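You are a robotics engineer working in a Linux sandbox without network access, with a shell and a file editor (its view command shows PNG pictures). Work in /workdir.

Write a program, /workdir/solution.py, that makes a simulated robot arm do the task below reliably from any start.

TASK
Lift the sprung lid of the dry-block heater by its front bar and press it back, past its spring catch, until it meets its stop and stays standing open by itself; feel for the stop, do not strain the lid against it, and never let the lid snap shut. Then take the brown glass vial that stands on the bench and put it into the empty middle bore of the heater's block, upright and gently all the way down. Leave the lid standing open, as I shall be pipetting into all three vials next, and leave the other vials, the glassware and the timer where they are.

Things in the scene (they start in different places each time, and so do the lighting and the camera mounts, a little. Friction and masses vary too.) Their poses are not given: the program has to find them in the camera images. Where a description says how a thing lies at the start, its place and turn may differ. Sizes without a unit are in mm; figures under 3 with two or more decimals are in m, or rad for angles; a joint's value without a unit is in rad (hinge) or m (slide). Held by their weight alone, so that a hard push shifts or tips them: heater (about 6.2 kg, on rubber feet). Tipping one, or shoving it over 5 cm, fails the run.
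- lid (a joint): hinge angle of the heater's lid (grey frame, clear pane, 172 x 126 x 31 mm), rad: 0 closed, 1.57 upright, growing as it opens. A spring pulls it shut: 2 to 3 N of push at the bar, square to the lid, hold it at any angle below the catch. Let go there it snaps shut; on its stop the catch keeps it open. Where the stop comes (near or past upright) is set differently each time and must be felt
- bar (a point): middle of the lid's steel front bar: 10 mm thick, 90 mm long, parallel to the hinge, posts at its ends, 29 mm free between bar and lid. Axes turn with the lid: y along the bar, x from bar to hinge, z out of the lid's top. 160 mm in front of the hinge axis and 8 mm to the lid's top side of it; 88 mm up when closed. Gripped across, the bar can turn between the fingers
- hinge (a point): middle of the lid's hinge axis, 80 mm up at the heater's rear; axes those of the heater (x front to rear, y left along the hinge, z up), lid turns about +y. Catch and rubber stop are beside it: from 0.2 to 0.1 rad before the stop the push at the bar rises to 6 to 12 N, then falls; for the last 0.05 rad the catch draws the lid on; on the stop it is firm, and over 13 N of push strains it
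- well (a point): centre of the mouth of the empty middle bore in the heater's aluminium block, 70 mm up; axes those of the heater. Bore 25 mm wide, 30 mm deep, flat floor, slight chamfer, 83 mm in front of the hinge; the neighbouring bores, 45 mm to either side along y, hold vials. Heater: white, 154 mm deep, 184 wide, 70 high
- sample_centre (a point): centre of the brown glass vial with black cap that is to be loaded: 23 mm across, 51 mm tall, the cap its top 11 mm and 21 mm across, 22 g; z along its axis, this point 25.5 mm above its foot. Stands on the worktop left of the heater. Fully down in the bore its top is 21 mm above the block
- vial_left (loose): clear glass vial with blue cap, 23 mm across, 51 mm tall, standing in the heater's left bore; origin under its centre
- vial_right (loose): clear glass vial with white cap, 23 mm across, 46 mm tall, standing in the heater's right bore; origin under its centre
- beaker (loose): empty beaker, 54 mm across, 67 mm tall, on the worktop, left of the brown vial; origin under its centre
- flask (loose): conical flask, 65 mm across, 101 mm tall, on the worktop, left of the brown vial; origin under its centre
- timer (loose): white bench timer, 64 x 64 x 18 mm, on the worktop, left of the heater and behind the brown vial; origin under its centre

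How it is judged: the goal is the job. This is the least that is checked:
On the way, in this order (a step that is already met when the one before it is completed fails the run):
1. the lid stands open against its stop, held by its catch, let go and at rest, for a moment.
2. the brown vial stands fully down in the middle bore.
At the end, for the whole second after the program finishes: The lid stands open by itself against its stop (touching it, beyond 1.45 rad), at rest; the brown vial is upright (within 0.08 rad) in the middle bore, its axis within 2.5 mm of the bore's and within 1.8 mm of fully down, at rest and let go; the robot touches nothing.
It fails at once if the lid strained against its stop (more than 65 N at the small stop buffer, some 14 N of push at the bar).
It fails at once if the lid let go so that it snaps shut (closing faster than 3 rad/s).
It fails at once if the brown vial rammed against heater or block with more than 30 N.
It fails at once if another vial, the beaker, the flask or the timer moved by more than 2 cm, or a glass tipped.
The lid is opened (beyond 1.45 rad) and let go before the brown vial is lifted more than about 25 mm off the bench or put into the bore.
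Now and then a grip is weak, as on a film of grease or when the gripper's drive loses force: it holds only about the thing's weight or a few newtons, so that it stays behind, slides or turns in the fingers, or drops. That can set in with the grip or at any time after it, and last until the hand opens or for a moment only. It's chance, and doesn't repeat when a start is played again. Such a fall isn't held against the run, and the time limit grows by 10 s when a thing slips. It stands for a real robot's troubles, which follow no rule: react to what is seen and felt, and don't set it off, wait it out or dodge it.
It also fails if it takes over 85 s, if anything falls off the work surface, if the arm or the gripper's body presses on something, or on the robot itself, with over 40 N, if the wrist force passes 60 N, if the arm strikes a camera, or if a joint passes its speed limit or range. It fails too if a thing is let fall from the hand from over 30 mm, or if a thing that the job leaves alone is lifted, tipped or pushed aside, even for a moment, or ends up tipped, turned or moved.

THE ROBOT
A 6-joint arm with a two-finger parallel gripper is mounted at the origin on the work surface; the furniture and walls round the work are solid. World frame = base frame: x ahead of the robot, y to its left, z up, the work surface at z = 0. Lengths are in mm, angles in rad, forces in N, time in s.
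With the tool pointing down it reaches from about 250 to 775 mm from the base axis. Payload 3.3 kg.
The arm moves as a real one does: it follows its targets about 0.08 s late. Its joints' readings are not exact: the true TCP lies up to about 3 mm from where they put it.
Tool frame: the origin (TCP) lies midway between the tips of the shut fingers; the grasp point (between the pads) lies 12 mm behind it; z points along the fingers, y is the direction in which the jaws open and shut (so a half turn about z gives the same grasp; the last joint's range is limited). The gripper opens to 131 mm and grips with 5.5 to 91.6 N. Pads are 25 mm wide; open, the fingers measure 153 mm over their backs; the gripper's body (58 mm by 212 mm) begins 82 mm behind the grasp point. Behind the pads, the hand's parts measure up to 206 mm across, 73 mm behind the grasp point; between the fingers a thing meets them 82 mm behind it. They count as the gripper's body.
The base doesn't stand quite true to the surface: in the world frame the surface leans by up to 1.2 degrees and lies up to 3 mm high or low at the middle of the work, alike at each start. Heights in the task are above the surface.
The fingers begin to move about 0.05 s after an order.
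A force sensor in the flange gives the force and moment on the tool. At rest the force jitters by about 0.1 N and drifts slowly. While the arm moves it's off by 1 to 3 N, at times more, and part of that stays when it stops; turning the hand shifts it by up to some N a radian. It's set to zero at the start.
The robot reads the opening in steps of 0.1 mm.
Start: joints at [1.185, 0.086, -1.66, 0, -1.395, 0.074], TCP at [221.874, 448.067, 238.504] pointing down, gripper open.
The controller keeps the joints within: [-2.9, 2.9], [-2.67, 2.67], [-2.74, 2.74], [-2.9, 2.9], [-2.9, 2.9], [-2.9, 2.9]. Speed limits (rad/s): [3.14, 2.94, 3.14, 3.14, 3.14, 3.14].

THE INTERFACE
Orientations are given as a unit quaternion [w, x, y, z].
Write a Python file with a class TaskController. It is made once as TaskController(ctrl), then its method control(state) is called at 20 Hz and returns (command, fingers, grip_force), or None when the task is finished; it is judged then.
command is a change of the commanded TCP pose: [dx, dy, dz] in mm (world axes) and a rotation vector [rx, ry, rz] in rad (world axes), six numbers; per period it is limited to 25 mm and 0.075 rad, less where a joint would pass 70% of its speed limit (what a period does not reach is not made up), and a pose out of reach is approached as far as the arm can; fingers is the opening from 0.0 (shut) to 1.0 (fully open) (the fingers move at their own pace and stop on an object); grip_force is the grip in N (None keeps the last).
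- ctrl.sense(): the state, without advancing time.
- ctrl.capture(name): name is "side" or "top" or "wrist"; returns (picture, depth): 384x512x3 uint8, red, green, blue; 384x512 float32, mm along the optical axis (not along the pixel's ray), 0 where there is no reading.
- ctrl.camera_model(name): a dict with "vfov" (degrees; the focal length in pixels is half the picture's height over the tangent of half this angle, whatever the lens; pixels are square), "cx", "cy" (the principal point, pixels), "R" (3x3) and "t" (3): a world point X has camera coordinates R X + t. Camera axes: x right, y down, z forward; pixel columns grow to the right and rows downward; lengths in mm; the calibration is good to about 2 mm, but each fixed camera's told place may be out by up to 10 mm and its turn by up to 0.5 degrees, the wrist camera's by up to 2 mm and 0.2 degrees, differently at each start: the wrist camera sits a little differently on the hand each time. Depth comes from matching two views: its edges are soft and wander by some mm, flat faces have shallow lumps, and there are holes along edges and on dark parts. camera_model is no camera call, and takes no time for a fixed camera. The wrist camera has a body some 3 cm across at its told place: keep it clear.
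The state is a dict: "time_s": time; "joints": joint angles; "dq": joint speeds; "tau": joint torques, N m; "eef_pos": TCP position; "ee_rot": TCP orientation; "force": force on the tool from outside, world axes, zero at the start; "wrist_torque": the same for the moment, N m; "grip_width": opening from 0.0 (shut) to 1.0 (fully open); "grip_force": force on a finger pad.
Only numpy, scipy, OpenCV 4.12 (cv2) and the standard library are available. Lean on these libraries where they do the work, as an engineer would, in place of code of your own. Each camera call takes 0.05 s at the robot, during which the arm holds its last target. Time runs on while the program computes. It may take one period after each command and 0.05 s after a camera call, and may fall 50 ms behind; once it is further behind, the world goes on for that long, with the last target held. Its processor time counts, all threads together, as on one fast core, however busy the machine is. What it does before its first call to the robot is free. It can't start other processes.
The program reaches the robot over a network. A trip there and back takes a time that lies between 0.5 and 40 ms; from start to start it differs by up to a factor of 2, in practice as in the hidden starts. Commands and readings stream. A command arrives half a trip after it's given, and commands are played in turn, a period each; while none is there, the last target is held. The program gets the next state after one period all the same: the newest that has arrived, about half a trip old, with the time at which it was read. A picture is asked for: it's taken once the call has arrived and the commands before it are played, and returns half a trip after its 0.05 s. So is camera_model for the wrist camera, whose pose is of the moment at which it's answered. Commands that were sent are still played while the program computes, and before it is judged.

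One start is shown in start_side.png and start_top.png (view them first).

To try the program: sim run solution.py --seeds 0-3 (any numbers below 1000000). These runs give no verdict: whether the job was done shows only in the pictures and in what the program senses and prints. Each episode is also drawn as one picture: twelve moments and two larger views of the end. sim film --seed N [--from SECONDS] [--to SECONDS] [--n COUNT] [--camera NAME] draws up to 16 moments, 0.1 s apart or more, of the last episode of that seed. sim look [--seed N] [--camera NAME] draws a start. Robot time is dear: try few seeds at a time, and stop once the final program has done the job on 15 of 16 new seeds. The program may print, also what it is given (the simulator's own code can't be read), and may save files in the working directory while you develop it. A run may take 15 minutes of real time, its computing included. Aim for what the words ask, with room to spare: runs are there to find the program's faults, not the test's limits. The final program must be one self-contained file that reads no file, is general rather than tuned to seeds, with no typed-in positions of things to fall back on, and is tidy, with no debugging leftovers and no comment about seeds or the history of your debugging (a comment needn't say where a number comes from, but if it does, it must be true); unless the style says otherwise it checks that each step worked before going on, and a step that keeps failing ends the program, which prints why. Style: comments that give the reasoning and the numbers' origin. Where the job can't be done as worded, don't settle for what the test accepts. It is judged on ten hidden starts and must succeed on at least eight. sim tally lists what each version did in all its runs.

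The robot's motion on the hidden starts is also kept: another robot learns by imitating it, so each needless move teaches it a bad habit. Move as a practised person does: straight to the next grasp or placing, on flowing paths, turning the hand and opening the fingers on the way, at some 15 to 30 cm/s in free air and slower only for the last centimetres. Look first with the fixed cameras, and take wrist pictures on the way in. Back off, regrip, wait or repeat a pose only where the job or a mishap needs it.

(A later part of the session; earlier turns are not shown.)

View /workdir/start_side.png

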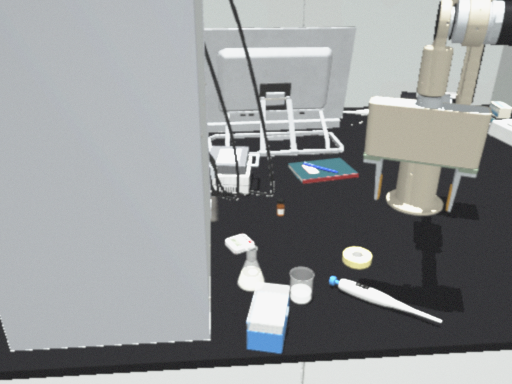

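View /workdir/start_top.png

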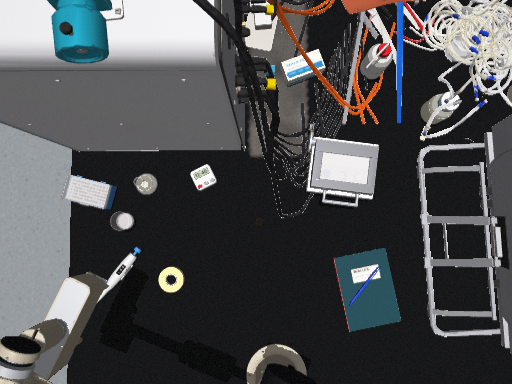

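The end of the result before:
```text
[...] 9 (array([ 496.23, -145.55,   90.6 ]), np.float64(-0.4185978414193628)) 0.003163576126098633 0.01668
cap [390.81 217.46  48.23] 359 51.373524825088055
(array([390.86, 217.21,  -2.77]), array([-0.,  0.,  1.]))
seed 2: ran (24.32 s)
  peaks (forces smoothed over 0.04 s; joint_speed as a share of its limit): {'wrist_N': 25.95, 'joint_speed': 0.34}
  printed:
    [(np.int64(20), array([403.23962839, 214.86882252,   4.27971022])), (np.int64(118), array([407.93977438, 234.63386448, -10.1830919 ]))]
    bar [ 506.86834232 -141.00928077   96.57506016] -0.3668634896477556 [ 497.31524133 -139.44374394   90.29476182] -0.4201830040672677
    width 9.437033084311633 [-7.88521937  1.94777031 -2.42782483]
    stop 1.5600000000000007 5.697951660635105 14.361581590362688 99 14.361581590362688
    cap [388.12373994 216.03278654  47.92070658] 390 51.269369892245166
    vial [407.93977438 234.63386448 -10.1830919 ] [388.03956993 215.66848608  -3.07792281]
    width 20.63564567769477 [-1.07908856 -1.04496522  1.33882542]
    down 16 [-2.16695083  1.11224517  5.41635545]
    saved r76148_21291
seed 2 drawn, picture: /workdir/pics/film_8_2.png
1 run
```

```bash
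cd /workdir; cat > show.py <<'E'
import pickle,sys,glob,os,numpy as np,cv2
np.set_printoptions(suppress=True,precision=2,linewidth=200)
def load(k):
    f=sorted(glob.glob('data/r%s*.pkl'%k),key=os.path.getmtime)[-1];return pickle.load(open(f,'rb'))
def grid(ims,n,out='pics/w.png'):
    ims=list(ims);ims+=[ims[0]*0]*(-len(ims)%n)
    cv2.imwrite(out,np.vstack([np.hstack(ims[i:i+n]) for i in range(0,len(ims),n)]))
if __name__=='__main__':
    log,pics=load(sys.argv[1])
    grid([p['picture'][:,:,::-1] for p in pics],4)
    if len(sys.argv)>2:
      for l in log[::int(sys.argv[4]) if len(sys.argv)>4 else 1]:
        if float(sys.argv[2])<=l['time_s']<=float(sys.argv[3]):
            print('%.2f'%l['time_s'],l['where'],l['eef_pos'].round(1),(l['pose'][:3]-l['eef_pos']).round(1),l['force'].round(1),'w%.1f g%.1f'%(l['grip_width']*131,l['grip_force']),' '.join(x if isinstance(x,str) else '%.3g'%x for x in l['note']) if l['note'] else ' '.join('%s=%s'%(k,v if isinstance(v,str) else '%.3f'%v) for k,v in l['loc'].items() if k in sys.argv[5:]))
E
python3 show.py 76148 4.5 14; python3 show.py 76148 22.8 25
```

View /workdir/pics/w.png

View /workdir/pics/film_8_2.png

```text
4.54 hold [ 497.1 -140.    81.7] [ 5.5 -1.8 -2. ] [-2.6  0.5 -1.5] w27.9 g0.0 
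4.59 hold [ 498.2 -140.7   78.3] [ 4.4 -1.1  1.4] [-2.1  0.9 -1.7] w27.9 g0.0 
4.64 hold [ 499.4 -141.1   77.3] [ 3.2 -0.7  2.5] [-1.8  0.6 -0.9] w27.7 g0.0 
4.69 hold [ 500.5 -141.3   77.8] [ 2.1 -0.5  1.9] [-2.   0.4  0.7] w21.5 g0.0 
4.74 hold [ 501.9 -141.4   78.9] [ 0.7 -0.4  0.8] [ 20.1 -17.1  -3.2] w11.8 g11.2 
4.79 hold [ 503.1 -141.8   79.9] [-0.6 -0.  -0.1] [-8.9  2.3 -1.1] w9.4 g20.0 
4.84 hold [ 503.1 -141.8   79.9] [-0.5 -0.  -0.1] [-7.6  2.2 -2.2] w9.4 g20.0 
4.89 hold [ 503.1 -141.8   79.9] [-0.5  0.  -0.1] [-7.8  1.7 -2.4] w9.4 g20.0 
4.94 hold [ 503.1 -141.8   79.9] [-0.5 -0.  -0.1] [-7.7  1.9 -2.1] w9.4 g20.0 
4.99 hold [ 503.1 -141.8   79.9] [-0.5  0.  -0.1] [-7.9  2.  -2.2] w9.4 g20.0 
5.04  [ 503.1 -141.8   79.9] [-0.6  0.1  0.7] [-7.9  1.9 -2.4] w9.4 g20.0 0.005 2.81 7.87 -1.44 0.176 0 lift
5.09  [ 503.1 -141.8   79.9] [-0.7  0.1  2.3] [-7.7  2.  -2.1] w9.4 g20.0 0.015 2.52 7.78 -1.29 0.349 0 lift
5.14  [ 503.1 -141.8   79.9] [-0.7  0.1  4.7] [-6.4  1.9 -2.2] w9.4 g20.0 0.03 2.58 6.51 -0.903 0.485 0 lift
5.19  [ 503.  -141.8   80.1] [-0.3 -0.   7.7] [-1.   0.8 -4.2] w9.4 g20.0 0.05 4.31 0.895 0.348 0.485 0 lift
5.24  [ 503.  -141.8   81.1] [ 0.2 -0.3 10.6] [ 3.5 -1.5 -5. ] w9.4 g20.0 0.075 4.65 -4.26 0.044 0.417 0 lift
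5.29  [ 503.1 -141.8   83.5] [ 0.7 -0.5 13.1] [ 4.4  0.1 -5.6] w9.4 g20.0 0.105 5.07 -4.67 1.86 0.337 0 lift
5.34  [ 503.3 -141.9   86.6] [ 1.4 -0.8 15.4] [ 3.1  2.6 -5.1] w9.4 g20.0 0.14 4.82 -2.51 3.61 0.321 0.0482 lift
5.39  [ 503.6 -142.    90.5] [ 2.2 -1.  17.1] [ 2.3  4.8 -5.3] w9.4 g20.0 0.175 5.22 -1.11 5.28 0.321 0.147 lift
5.44  [ 504.1 -142.2   94.9] [ 3.  -1.3 18.1] [ 1.7  5.  -4.8] w9.4 g20.0 0.21 4.75 -0.59 5.3 0.321 0.246 lift
5.49  [ 504.7 -142.4  100. ] [ 3.8 -1.7 18.4] [ 0.4  4.9 -4.9] w9.4 g20.0 0.245 5.18 0.334 4.65 0.321 0.325 lift
5.54  [ 505.6 -142.7  105.5] [ 4.4 -2.1 18.3] [-1.2  3.6 -4.2] w9.4 g20.0 0.28 4.75 1.24 2.82 0.321 0.35 lift
5.59  [ 506.8 -143.   111.2] [ 5.  -2.5 17.8] [-1.3  3.  -4.6] w9.4 g20.0 0.315 5.11 0.845 2.17 0.321 0.355 lift
5.64  [ 508.1 -143.4  116.9] [ 5.4 -2.8 17.3] [-1.3  2.  -4.7] w9.4 g20.0 0.35 5.11 0.224 1.24 0.321 0.355 lift
5.69  [ 509.5 -144.   122.4] [ 6.  -3.1 16.8] [-0.4  2.3 -5. ] w9.4 g20.0 0.385 5.13 -0.749 1.92 0.321 0.355 lift
5.74  [ 510.9 -144.6  127.8] [ 6.6 -3.5 16.4] [ 3.1  1.  -6.6] w9.4 g20.0 0.42 5 -4.98 2.16 0.232 0.36 lift
5.79  [ 513.  -145.3  134.2] [ 6.9 -3.9 14.8] [ 4.1 -0.4 -8.7] w9.4 g20.0 0.455 6.05 -7.41 1.33 0.0697 0.36 lift
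5.84  [ 515.6 -146.3  141. ] [ 6.8 -4.  12.7] [ 1.5 -0.5 -5.4] w9.4 g20.0 0.49 3.98 -3.94 0.172 0.0114 0.36 lift
5.89  [ 518.2 -147.3  147. ] [ 6.8 -4.1 11.4] [ 0.1  0.2 -4.5] w9.4 g20.0 0.525 3.82 -2.32 0.22 0.0018 0.36 lift
5.94  [ 520.5 -148.3  152.1] [ 7.1 -4.3 10.9] [-2.2  2.4 -4.1] w9.4 g20.0 0.56 5.03 0.33 1.25 0.0018 0.36 lift
5.99  [ 522.8 -149.2  156.6] [ 7.7 -4.7 10.9] [-2.6  4.1 -4.2] w9.4 g20.0 0.595 5.73 0.899 2.69 0.0018 0.38 lift
6.04  [ 525.2 -150.1  161. ] [ 8.3 -5.  10.8] [-2.9  5.4 -3.5] w9.4 g20.0 0.63 5.72 1.73 3.72 0.0018 0.432 lift
6.09  [ 527.7 -151.2  165.5] [ 8.9 -5.3 10.6] [-3.1  4.5 -3.7] w9.4 g20.0 0.665 5.81 1.32 2.86 0.0018 0.458 lift
6.14  [ 530.5 -152.3  169.9] [ 9.4 -5.6 10.3] [-2.9  5.2 -3.5] w9.4 g20.0 0.7 5.72 1.3 3.54 0.0018 0.504 lift
6.19  [ 533.4 -153.5  174.4] [ 9.9 -5.9  9.8] [-2.3  5.  -3.7] w9.4 g20.0 0.735 5.55 0.469 3.63 0.0018 0.553 lift
6.24  [ 536.6 -154.8  178.7] [10.3 -6.1  9.4] [-2.8  4.9 -3.7] w9.4 g20.0 0.77 5.79 0.606 3.33 0.0018 0.593 lift
6.29  [ 539.8 -156.1  182.9] [10.7 -6.4  8.9] [-2.4  5.5 -3.3] w9.4 g20.0 0.805 5.47 0.663 4 0.0018 0.653 lift
6.34  [ 543.1 -157.5  186.9] [11.2 -6.6  8.4] [-3.7  7.3 -2.9] w9.4 g20.0 0.84 6.67 1.96 5.14 0.0018 0.747 lift
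6.39  [ 546.6 -158.9  190.8] [11.6 -6.8  7.9] [-3.5  6.6 -3.3] w9.4 g20.0 0.875 6.64 1.14 4.6 0.0018 0.825 lift
6.44  [ 550.2 -160.4  194.6] [12.  -7.   7.4] [-2.5  6.6 -2.2] w9.4 g20.0 0.91 5.26 1.24 4.98 0.0018 0.914 lift
6.49  [ 553.9 -161.9  198.3] [12.4 -7.2  6.8] [-2.9  6.2 -1.5] w9.4 g20.0 0.945 5.1 1.79 4.48 0.0018 0.989 lift
6.54  [ 557.7 -163.5  201.8] [12.8 -7.4  6.3] [-2.4  6.  -1.4] w9.4 g20.0 0.98 4.64 1.34 4.56 0.0018 1.07 lift
6.59  [ 561.7 -165.2  205.2] [13.1 -7.6  5.7] [-4.1  6.  -1.4] w9.4 g20.0 1.02 6.02 2.04 3.82 0.00313 1.12 lift
6.64  [ 565.8 -166.9  208.4] [13.4 -7.8  5. ] [-5.3  6.2 -1.2] w9.4 g20.0 1.05 7.01 2.48 3.5 0.0176 1.17 lift
6.69  [ 569.9 -168.6  211.5] [12.7 -7.5  3.9] [-4.4  6.7 -1.2] w9.4 g20.0 1.08 6.53 2.01 4.36 0.018 1.24 lift
6.74  [ 574.2 -170.4  214.4] [11.  -6.8  2.3] [-3.2  6.9  0.2] w9.4 g20.0 1.1 5.12 2.65 5.03 0.0375 1.33 lift
6.79  [ 578.6 -172.3  217.2] [ 8.3 -5.6  0.4] [-4.2  7.7  2.4] w9.4 g20.0 1.11 5.38 5.11 5.31 0.131 1.43 lift
6.84  [ 582.8 -174.1  219.5] [ 4.9 -4.1 -1.4] [-4.8  7.   5.2] w9.4 g20.0 1.12 4.53 7.68 4.41 0.301 1.5 lift
6.89  [ 586.4 -175.6  221.2] [ 2.  -2.8 -2.4] [-4.9  6.6  8.9] w9.4 g20.0 1.12 3.09 11 4.02 0.573 1.56 lift
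6.94  [ 588.9 -176.8  222.3] [ 0.2 -1.9 -2.9] [-6.6  7.6 10. ] w9.4 g20.0 1.13 4.54 12.8 4.27 0.895 1.63 lift
6.99  [ 590.  -177.2  222.9] [-0.1 -1.8 -2.9] [-5.6  6.3  5.8] w9.4 g20.0 1.13 4.87 8.27 3.47 1.08 1.67 lift
7.04  [ 590.  -177.2  223. ] [ 0.7 -2.1 -2.7] [-4.1  5.4  0.1] w9.4 g20.0 1.14 5.49 2.34 3.23 1.09 1.71 lift
7.09  [ 590.  -177.1  223.1] [ 1.6 -2.5 -2.3] [-3.2  4.9 -3.8] w9.4 g20.0 1.15 5.95 -1.66 3.15 1.09 1.74 lift
7.14  [ 590.2 -177.3  223.3] [ 2.2 -2.6 -2.2] [-2.8  5.9 -1.9] w9.4 g20.0 1.15 5.33 0.119 4.26 1.09 1.81 lift
7.19  [ 590.9 -177.6  223.5] [ 2.4 -2.6 -2. ] [-4.1  6.8  1. ] w9.4 g20.0 1.16 5.7 3.28 4.55 1.13 1.89 lift
7.24  [ 591.8 -178.   223.9] [ 2.3 -2.5 -2. ] [-4.8  6.6  2. ] w9.4 g20.0 1.16 5.9 4.35 4.06 1.2 1.95 lift
7.29  [ 592.7 -178.4  224.3] [ 2.2 -2.5 -2. ] [-5.3  6.2  2.4] w9.4 g20.0 1.17 6.09 4.87 3.53 1.29 1.99 lift
7.34  [ 593.6 -178.8  224.7] [ 2.1 -2.4 -2. ] [-5.7  6.5  2. ] w9.4 g20.0 1.18 6.69 4.59 3.65 1.37 2.04 lift
7.39  [ 594.5 -179.1  225.1] [ 2.1 -2.3 -2. ] [-5.6  6.7  2.4] w9.4 g20.0 1.18 6.57 4.89 3.88 1.45 2.1 lift
7.44  [ 595.2 -179.5  225.5] [ 2.2 -2.3 -2. ] [-4.5  5.8  1. ] w9.4 g20.0 1.19 5.73 3.1 3.45 1.49 2.14 lift
7.49  [ 596.  -179.8  225.9] [ 2.2 -2.3 -2. ] [-4.7  6.2  1.3] w9.4 g20.0 1.19 6.04 3.44 3.74 1.53 2.2 lift
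7.54  [ 596.9 -180.2  226.2] [ 2.3 -2.3 -2. ] [-4.9  6.   1.4] w9.4 g20.0 1.2 6.09 3.58 3.43 1.58 2.24 lift
7.59  [ 597.7 -180.5  226.6] [ 2.3 -2.3 -2. ] [-4.3  5.6  0.9] w9.4 g20.0 1.21 5.63 2.85 3.35 1.6 2.28 lift
7.64  [ 598.5 -180.9  226.9] [ 2.3 -2.3 -2.1] [-4.5  5.6  0.9] w9.4 g20.0 1.21 5.76 2.86 3.27 1.63 2.32 lift
7.69  [ 599.4 -181.2  227.3] [ 2.3 -2.2 -2.1] [-4.7  5.4  1. ] w9.4 g20.0 1.22 5.86 2.99 3.04 1.66 2.35 lift
7.74  [ 600.2 -181.6  227.6] [ 2.3 -2.2 -2.2] [-4.5  5.4 -0. ] w9.4 g20.0 1.22 6.01 1.88 3.11 1.66 2.38 lift
7.79  [ 601.  -181.9  228. ] [ 2.3 -2.2 -2.2] [-4.8  5.9  0.4] w9.4 g20.0 1.23 6.35 2.35 3.44 1.67 2.43 lift
7.84  [ 601.9 -182.3  228.3] [ 2.3 -2.2 -2.3] [-5.2  5.   0.8] w9.4 g20.0 1.24 6.25 2.75 2.39 1.69 2.44 lift
7.89  [ 602.7 -182.7  228.6] [ 2.3 -2.2 -2.3] [-4.8  5.   1. ] w9.4 g20.0 1.24 5.88 2.74 2.63 1.71 2.46 lift
7.94  [ 603.6 -183.   228.9] [ 2.3 -2.2 -2.3] [-4.6  5.1  0.6] w9.4 g20.0 1.25 5.87 2.34 2.8 1.72 2.48 lift
7.99  [ 604.5 -183.4  229.2] [ 2.3 -2.2 -2.3] [-5.1  5.7  1.6] w9.4 g20.0 1.25 6.28 3.46 3.17 1.77 2.52 lift
8.04  [ 605.3 -183.8  229.6] [ 2.3 -2.1 -2.3] [-4.6  6.1  2.1] w9.4 g20.0 1.26 5.95 3.81 3.71 1.82 2.57 lift
8.09  [ 606.2 -184.2  229.9] [ 2.3 -2.1 -2.4] [-4.7  5.9  1.6] w9.4 g20.0 1.27 6 3.29 3.47 1.86 2.61 lift
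8.14  [ 607.1 -184.5  230.2] [ 2.3 -2.1 -2.4] [-4.6  5.6  1.3] w9.4 g20.0 1.27 5.97 2.9 3.22 1.89 2.65 lift
8.19  [ 607.9 -184.9  230.5] [ 2.4 -2.1 -2.4] [-4.1  5.3  1.4] w9.4 g20.0 1.28 5.44 2.8 3.19 1.91 2.68 lift
8.24  [ 608.8 -185.2  230.7] [ 2.4 -2.1 -2.4] [-4.9  5.7  0.8] w9.4 g20.0 1.28 6.36 2.38 3.2 1.92 2.72 lift
8.29  [ 609.7 -185.6  231. ] [ 2.4 -2.  -2.4] [-5.1  6.   2.4] w9.4 g20.0 1.29 6.36 4 3.39 1.98 2.76 lift
8.34  [ 610.5 -186.   231.3] [ 2.3 -2.  -2.4] [-5.1  5.4  3.4] w9.4 g20.0 1.3 5.84 4.92 2.88 2.07 2.79 lift
8.39  [ 611.5 -186.4  231.6] [ 2.3 -1.9 -2.4] [-4.7  5.5  2.8] w9.4 g20.0 1.3 5.72 4.19 3.1 2.14 2.82 lift
8.44  [ 612.3 -186.8  231.9] [ 2.3 -1.9 -2.4] [-4.1  4.7  2. ] w9.4 g20.0 1.31 5.11 3.23 2.59 2.17 2.84 lift
8.49  [ 613.2 -187.1  232.1] [ 2.3 -2.  -2.4] [-4.3  4.7  2.2] w9.4 g20.0 1.31 5.25 3.41 2.53 2.21 2.85 lift
8.54  [ 614.  -187.5  232.3] [ 2.3 -1.9 -2.4] [-4.6  5.4  3.5] w9.4 g20.0 1.32 5.56 4.73 3.05 2.3 2.88 lift
8.59  [ 614.9 -187.9  232.6] [ 2.3 -1.9 -2.4] [-4.7  5.2  2.4] w9.4 g20.0 1.33 5.8 3.63 2.79 2.35 2.91 lift
8.64  [ 615.8 -188.3  232.8] [ 2.3 -1.9 -2.3] [-4.4  4.5  2.9] w9.4 g20.0 1.33 5.16 3.97 2.32 2.4 2.92 lift
8.69  [ 616.7 -188.7  232.9] [ 2.3 -1.9 -2.3] [-4.4  4.8  2.3] w9.4 g20.0 1.34 5.41 3.41 2.56 2.45 2.93 lift
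8.74  [ 617.6 -189.1  233.1] [ 2.2 -1.8 -2.2] [-4.5  5.5  3.4] w9.4 g20.0 1.34 5.59 4.55 3.19 2.52 2.97 lift
8.79  [ 618.4 -189.4  233.3] [ 2.3 -1.8 -2.2] [-4.2  4.8  2. ] w9.4 g20.0 1.35 5.31 3.01 2.67 2.55 2.99 lift
8.84  [ 619.3 -189.8  233.4] [ 2.3 -1.8 -2.1] [-5.   5.2  4.3] w9.4 g20.0 1.36 5.87 5.41 2.69 2.66 3.01 lift
8.89  [ 620.2 -190.2  233.6] [ 2.3 -1.8 -2. ] [-4.1  5.2  1.8] w9.4 g20.0 1.36 5.52 2.79 3.06 2.68 3.04 lift
8.94  [ 621.  -190.6  233.7] [ 2.3 -1.8 -1.9] [-4.9  5.6  4. ] w9.4 g20.0 1.37 6.01 4.99 3.17 2.77 3.08 lift
8.99  [ 621.9 -191.   233.8] [ 2.3 -1.7 -1.8] [-5.   5.4  3.4] w9.4 g20.0 1.37 6.16 4.37 2.92 2.84 3.11 lift
9.04  [ 622.8 -191.3  234. ] [ 2.3 -1.7 -1.8] [-4.8  5.2  3.7] w9.4 g20.0 1.38 5.86 4.59 2.82 2.92 3.13 lift
9.09  [ 623.7 -191.7  234.2] [ 2.3 -1.8 -1.8] [-5.   5.   3.5] w9.4 g20.0 1.39 6.07 4.44 2.53 2.99 3.15 lift
9.14  [ 624.5 -192.1  234.4] [ 2.4 -1.7 -1.8] [-3.9  4.6  1.6] w9.4 g20.0 1.39 5.14 2.32 2.62 3 3.16 lift
9.19  [ 625.4 -192.5  234.4] [ 2.4 -1.7 -1.6] [-4.5  5.8  5. ] w9.4 g20.0 1.4 5.79 5.78 3.42 3.11 3.21 lift
9.24  [ 626.4 -192.9  234.5] [ 2.3 -1.6 -1.5] [-4.3  5.8  3.7] w9.4 g20.0 1.4 5.8 4.41 3.58 3.19 3.25 lift
9.29  [ 627.3 -193.3  234.7] [ 2.3 -1.6 -1.5] [-4.5  5.2  4.2] w9.4 g20.0 1.41 5.7 4.86 2.96 3.27 3.28 lift
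9.34  [ 628.1 -193.7  234.8] [ 2.3 -1.6 -1.4] [-4.4  5.6  4.5] w9.4 g20.0 1.42 5.8 5.19 3.32 3.37 3.32 lift
9.39  [ 629.  -194.   234.9] [ 2.4 -1.6 -1.3] [-4.   5.1  3.3] w9.4 g20.0 1.42 5.4 3.89 3.04 3.43 3.35 lift
9.44  [ 629.9 -194.4  234.9] [ 2.4 -1.5 -1.2] [-4.2  5.5  5.4] w9.4 g20.0 1.43 5.51 6.02 3.25 3.55 3.39 lift
9.49  [ 630.8 -194.8  235. ] [ 2.4 -1.5 -1.1] [-4.3  5.1  3.9] w9.4 g20.0 1.43 5.66 4.44 2.92 3.62 3.42 lift
9.54  [ 631.7 -195.2  235.1] [ 2.4 -1.5 -1. ] [-4.6  5.1  4.8] w9.4 g20.0 1.44 5.82 5.33 2.8 3.72 3.44 lift
9.59  [ 632.6 -195.6  235.2] [ 2.4 -1.5 -0.9] [-4.6  5.1  4.3] w9.4 g20.0 1.45 5.93 4.83 2.76 3.8 3.47 lift
9.64  [ 633.4 -196.   235.3] [ 2.4 -1.5 -0.8] [-4.   5.2  5.5] w9.4 g20.0 1.45 5.34 5.98 3.12 3.92 3.5 lift
9.69  [ 634.3 -196.4  235.3] [ 2.5 -1.5 -0.7] [-4.1  5.4  5. ] w9.4 g20.0 1.46 5.55 5.4 3.28 4.02 3.54 lift
9.74  [ 635.2 -196.7  235.4] [ 2.5 -1.5 -0.6] [-3.7  5.3  3.4] w9.4 g20.0 1.46 5.37 3.76 3.35 4.08 3.58 lift
9.79  [ 636.  -197.1  235.4] [ 2.5 -1.5 -0.5] [-4.4  5.4  4.9] w9.4 g20.0 1.47 5.89 5.3 3.13 4.18 3.61 lift
9.84  [ 636.9 -197.5  235.5] [ 2.6 -1.5 -0.4] [-4.4  5.4  3.6] w9.4 g20.0 1.48 5.99 3.96 3.11 4.24 3.65 lift
9.89  [ 637.7 -197.8  235.5] [ 2.7 -1.5 -0.3] [-4.6  5.7  4.6] w9.4 g20.0 1.48 6.27 4.87 3.3 4.32 3.69 lift
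9.94  [ 638.5 -198.2  235.6] [ 2.8 -1.5 -0.3] [-5.2  5.4  4.1] w9.4 g20.0 1.49 6.74 4.38 2.8 4.39 3.71 lift
9.99  [ 639.3 -198.6  235.6] [ 2.9 -1.5 -0.2] [-5.4  6.1  4.8] w9.4 g20.0 1.49 7.25 5.02 3.38 4.48 3.75 lift
10.04  [ 640.1 -198.9  235.6] [ 3.  -1.5 -0.1] [-6.   6.6  4.7] w9.4 g20.0 1.5 8.01 4.91 3.56 4.57 3.8 lift
10.09  [ 640.8 -199.2  235.7] [ 3.2 -1.5 -0.1] [-6.4  5.8  5. ] w9.4 g20.0 1.51 8.05 5.22 2.67 4.67 3.82 lift
10.14  [ 641.6 -199.6  235.7] [ 3.4 -1.6 -0. ] [-7.1  6.3  4.2] w9.4 g20.0 1.51 9.02 4.37 2.86 4.74 3.84 lift
10.19  [ 642.3 -199.9  235.8] [ 3.5 -1.7 -0. ] [-8.1  6.1  4.3] w9.4 g20.0 1.52 9.85 4.45 2.25 4.81 3.85 lift
10.24  [ 643.1 -200.2  235.9] [ 3.7 -1.7  0. ] [-8.9  6.2  5.6] w9.4 g20.0 1.52 10.6 5.61 2.04 4.92 3.85 lift
10.29  [ 643.8 -200.6  235.9] [ 3.9 -1.8  0.1] [-9.5  6.6  5.7] w9.4 g20.0 1.53 11.3 5.66 2.14 5.03 3.86 lift
10.34  [ 644.6 -201.   236. ] [ 4.  -1.8  0.1] [-9.4  6.9  5.8] w9.4 g20.0 1.54 11.5 5.71 2.47 5.14 3.87 lift
10.39  [ 645.5 -201.4  236. ] [ 4.  -1.8  0.2] [-9.6  7.3  4.9] w9.4 g20.0 1.54 11.8 4.72 2.71 5.22 3.89 lift
10.44  [ 646.3 -201.7  236.1] [ 4.1 -1.8  0.2] [-9.8  7.1  4.9] w9.4 g20.0 1.55 11.9 4.65 2.46 5.3 3.91 lift
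10.49  [ 647.  -202.1  236.1] [ 4.3 -1.9  0.2] [-11.    7.    5.1] w9.4 g20.0 1.55 13 4.77 1.87 5.39 3.91 lift
10.54  [ 647.8 -202.4  236.2] [ 4.5 -1.9  0.2] [-11.4   7.5   5.7] w9.4 g20.0 1.56 13.7 5.23 2.22 5.48 3.91 lift
10.59 hold [ 648.5 -202.7  236.2] [ 3.7 -1.6  0.2] [-12.1   7.6   6.5] w9.4 g20.0 
10.64 hold [ 649.3 -203.1  236.2] [ 3.  -1.3  0.2] [-12.3   8.2   5.6] w9.4 g20.0 
10.69 hold [ 650.  -203.4  236.2] [ 2.2 -0.9  0.1] [-12.4   8.7   6.6] w9.4 g20.0 
10.74 hold [ 650.8 -203.6  236.2] [ 1.5 -0.8  0.2] [-2.5  5.7  2.4] w9.4 g20.0 
10.79 hold [ 651.  -203.7  236.2] [ 1.2 -0.7  0.2] [-2.2  4.6  1.8] w9.4 g20.0 
10.84 hold [ 651.  -203.7  236.2] [ 1.2 -0.7  0.2] [-1.9  4.5  1.4] w9.4 g20.0 
10.89 hold [ 651.  -203.7  236.2] [ 1.2 -0.7  0.1] [-3.2  4.5  2.6] w9.4 g20.0 
10.94 hold [ 651.  -203.7  236.2] [ 1.2 -0.7  0.2] [-4.3  4.8  2.8] w9.4 g20.0 
10.99 hold [ 651.1 -203.7  236.2] [ 1.1 -0.6  0.1] [-4.3  3.6  1.4] w9.8 g5.0 
11.04 hold [ 651.8 -204.1  236.3] [ 0.5 -0.2  0. ] [-2.2  1.   0.1] w15.9 g0.1 
11.09 hold [ 652.1 -204.5  236.4] [ 0.1  0.1 -0. ] [-3.5  1.9  1.2] w25.5 g1.0 
11.14 hold [ 652.1 -204.5  236.4] [ 0.2  0.2 -0.1] [-5.6  3.8  2.9] w31.1 g1.9 
11.19 hold [ 652.1 -204.5  236.4] [ 0.2  0.2 -0.1] [-5.5  3.1  2.9] w33.0 g1.8 
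11.24 hold [ 652.1 -204.5  236.4] [ 0.2  0.2 -0.1] [-5.8  3.1  3. ] w33.7 g1.8 
11.29 move [ 652.1 -204.5  236.4] [-0.1  0.2  1.3] [-5.8  3.2  3.2] w34.0 g1.8 
11.34 move [ 652.1 -204.6  236.4] [-0.5  0.2  3.6] [-5.9  3.1  2.7] w34.0 g1.8 
11.39 move [ 652.1 -204.5  236.4] [-1.5  0.1  7.9] [-5.3  2.7  2.3] w34.4 g1.8 
11.44 move [ 652.1 -204.6  236.4] [-3.2  0.1 13.9] [-4.2  1.9  0.6] w40.0 g0.9 
11.49 move [ 652.3 -204.7  237. ] [-6.1  0.1 20.6] [-3.1  1.5 -3.9] w43.3 g1.0 
11.54 move [ 651.2 -204.7  239.1] [-8.7  0.1 25.3] [-2.7  1.1 -3.8] w44.4 g0.9 
11.59 move [ 649.2 -204.7  244. ] [-12.    0.   27.1] [-2.3  2.  -4.7] w44.8 g0.9 
11.64 move [ 647.  -204.9  251.6] [-16.    0.2  24.6] [-1.9  0.9 -2. ] w44.9 g0.0 
11.69 move [ 644.4 -205.4  260.5] [-19.4   0.7  18.6] [-1.2  0.9 -1. ] w44.9 g0.0 
11.74 move [ 640.9 -206.1  270.1] [-22.9   1.3  10.8] [-1.   1.8  1.7] w45.0 g0.0 
11.79 move [ 636.5 -206.6  278.6] [-25.9   1.9   3. ] [-1.7  0.6  2.6] w45.0 g0.0 
11.84 move [ 630.9 -206.8  284. ] [-28.9   2.1  -2.1] [-0.4 -0.5  1.5] w45.0 g0.0 
11.89 move [ 623.4 -206.6  286.6] [-31.5   1.9  -4.3] [-1.2 -0.2  1.2] w45.0 g0.0 
11.94 move [ 614.5 -206.2  287.1] [-33.4   1.5  -4.3] [-0.9  0.4  1.3] w45.0 g0.0 
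11.99 move [ 605.7 -206.1  286.9] [-35.5   1.3  -3.6] [-1.5  0.5  0.9] w45.0 g0.0 
12.04 move [ 596.1 -206.   286.5] [-36.8   1.3  -2.9] [-1.3  1.1 -0.5] w45.0 g0.0 
12.09 move [ 585.3 -205.9  286.5] [-36.9   1.2  -2.4] [-2.4  1.4 -0.4] w45.0 g0.0 
12.14 move [ 574.1 -205.9  286.8] [-36.5   1.1  -2.3] [-1.7  1.  -1.6] w45.0 g0.0 
12.19 move [ 562.9 -205.8  287.5] [-36.3   1.1  -2.5] [-0.8 -0.7  0.3] w45.0 g0.0 
12.24 move [ 551.9 -205.9  288.2] [-36.2   1.1  -2.9] [-0.7 -0.6 -1.5] w45.0 g0.0 
12.29 move [ 541.1 -205.9  288.9] [-35.6   1.5  -3.2] [-1.6 -0.6 -0.1] w45.0 g0.0 
12.34 move [ 530.2 -205.9  289.4] [-33.6   2.2  -3.5] [-1.6  0.2  0.3] w45.0 g0.0 
12.39 move [ 519.4 -205.9  289.9] [-30.3   3.   -3.9] [-1.9  0.6  0.1] w45.0 g0.0 
12.44 move [ 508.9 -205.6  290.2] [-26.4   3.9  -4.3] [-1.4 -0.1  0.3] w45.0 g0.0 
12.49 move [ 499.4 -205.1  290.6] [-23.8   4.7  -4.8] [-2.2 -1.7 -0.5] w45.0 g0.0 
12.54 move [ 491.3 -204.3  291. ] [-22.2   5.7  -5.4] [-2.7 -0.5 -0.9] w45.0 g0.0 
12.59 move [ 484.4 -203.3  291.1] [-21.4   6.6  -5.8] [-2.4 -1.1 -0.9] w45.0 g0.0 
12.64 move [ 477.9 -202.1  291. ] [-20.5   7.7  -6.1] [-2.4 -0.6  1.1] w45.0 g0.0 
12.69 move [ 471.5 -200.4  290.6] [-20.4   8.8  -6.2] [-2.  -0.9  0.6] w45.0 g0.0 
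12.74 move [ 465.3 -198.5  290.2] [-20.   10.2  -6.5] [-1.5  0.   0.6] w45.0 g0.0 
12.79 move [ 459.4 -196.3  289.7] [-19.1  11.2  -6.7] [-1.3  0.4  0.5] w45.0 g0.0 
12.84 move [ 453.5 -193.7  289.2] [-18.5  12.5  -7. ] [-1.1  1.4  0.3] w45.0 g0.0 
12.89 move [ 447.6 -190.8  288.5] [-17.7  14.3  -7.4] [-2.6  1.2 -0.7] w45.0 g0.0 
12.94 move [ 441.9 -188.   287.8] [-16.3  15.8  -7.8] [-2.1  0.1  0.4] w45.0 g0.0 
12.99 move [ 436.4 -185.1  287. ] [-14.5  17.5  -8.1] [-1.7 -1.3  0.4] w45.0 g0.0 
13.04 move [ 431.2 -181.3  286.1] [-13.1  18.8  -8.4] [-2.3 -0.5  0.4] w45.0 g0.0 
13.09 move [ 426.5 -177.   285. ] [-11.7  20.3  -8.8] [-2.  -0.2 -0.1] w45.0 g0.0 
13.14 move [ 422.5 -172.4  284. ] [-10.6  21.4  -9.2] [-1.5 -0.4  0.8] w45.0 g0.0 
13.19 move [ 418.9 -167.5  282.8] [-9.9 23.1 -9.7] [-1.2 -2.  -0.7] w45.0 g0.0 
13.24 move [ 415.6 -162.   281.4] [ -9.   24.8 -10.3] [-1.5 -0.4 -0.5] w45.0 g0.0 
13.29 move [ 412.6 -156.   279.9] [ -8.1  25.8 -10.6] [-1.5  0.2 -0. ] w45.0 g0.0 
13.34 move [ 409.9 -149.3  278.2] [ -7.   26.8 -10.9] [-1.8 -1.  -1.2] w45.0 g0.0 
13.39 move [ 407.6 -141.9  276.4] [ -6.   27.8 -11.4] [-0.8 -0.5 -1.1] w45.0 g0.0 
13.44 move [ 405.6 -134.2  274.4] [ -4.8  27.9 -11.5] [-2.  -0.1 -0.8] w45.0 g0.0 
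13.49 move [ 403.9 -126.5  272.4] [ -3.6  27.5 -11.5] [-1.9 -0.7 -0.3] w45.0 g0.0 
13.54 move [ 402.6 -118.5  270.3] [ -2.6  28.2 -11.8] [-2.4 -0.2 -0.6] w45.0 g0.0 
13.59 move [ 401.6 -110.5  268.2] [ -1.6  30.2 -12.4] [-3.4 -1.7 -1.2] w45.0 g0.0 
13.64 move [ 401.  -102.6  266.1] [ -1.   33.2 -13.3] [-1.4 -1.8  0.6] w45.0 g0.0 
13.69 move [400.9 -94.4 264. ] [ -0.9  35.8 -14.1] [-1.5 -2.  -0. ] w45.0 g0.0 
13.74 move [401.1 -85.  261.4] [ -1.1  36.6 -14.4] [-1.9 -3.1 -1.2] w45.0 g0.0 
13.79 move [401.2 -74.6 258.5] [ -1.3  35.6 -14.2] [-1.7 -2.4  0.4] w45.0 g0.0 
13.84 move [401.1 -63.7 255.4] [ -1.5  35.2 -14.3] [-1.5 -2.  -0.1] w45.0 g0.0 
13.89 move [401.  -53.2 252.4] [ -1.7  36.  -14.7] [-2.2  0.1  0.3] w45.0 g0.0 
13.94 move [400.9 -43.1 249.6] [ -2.   37.6 -15.5] [-1.3 -0.3  0.2] w45.0 g0.0 
13.99 move [400.9 -32.9 246.7] [ -2.5  38.5 -16.2] [-2.3 -2.   0.3] w45.0 g0.0 
22.80 hold [ 573.  -171.   125.6] [-5.4  0.2 -8.2] [-4.5  2.6 25.1] w0.5 g12.9 
22.85 hold [ 572.9 -171.   125.6] [-5.4  0.2 -8.1] [-4.4  2.7 25.1] w0.5 g12.9 
22.90  [ 572.9 -171.1  125.6] [-5.4  0.2 -8.2] [-4.6  2.9 25.2] w0.5 g12.9
```

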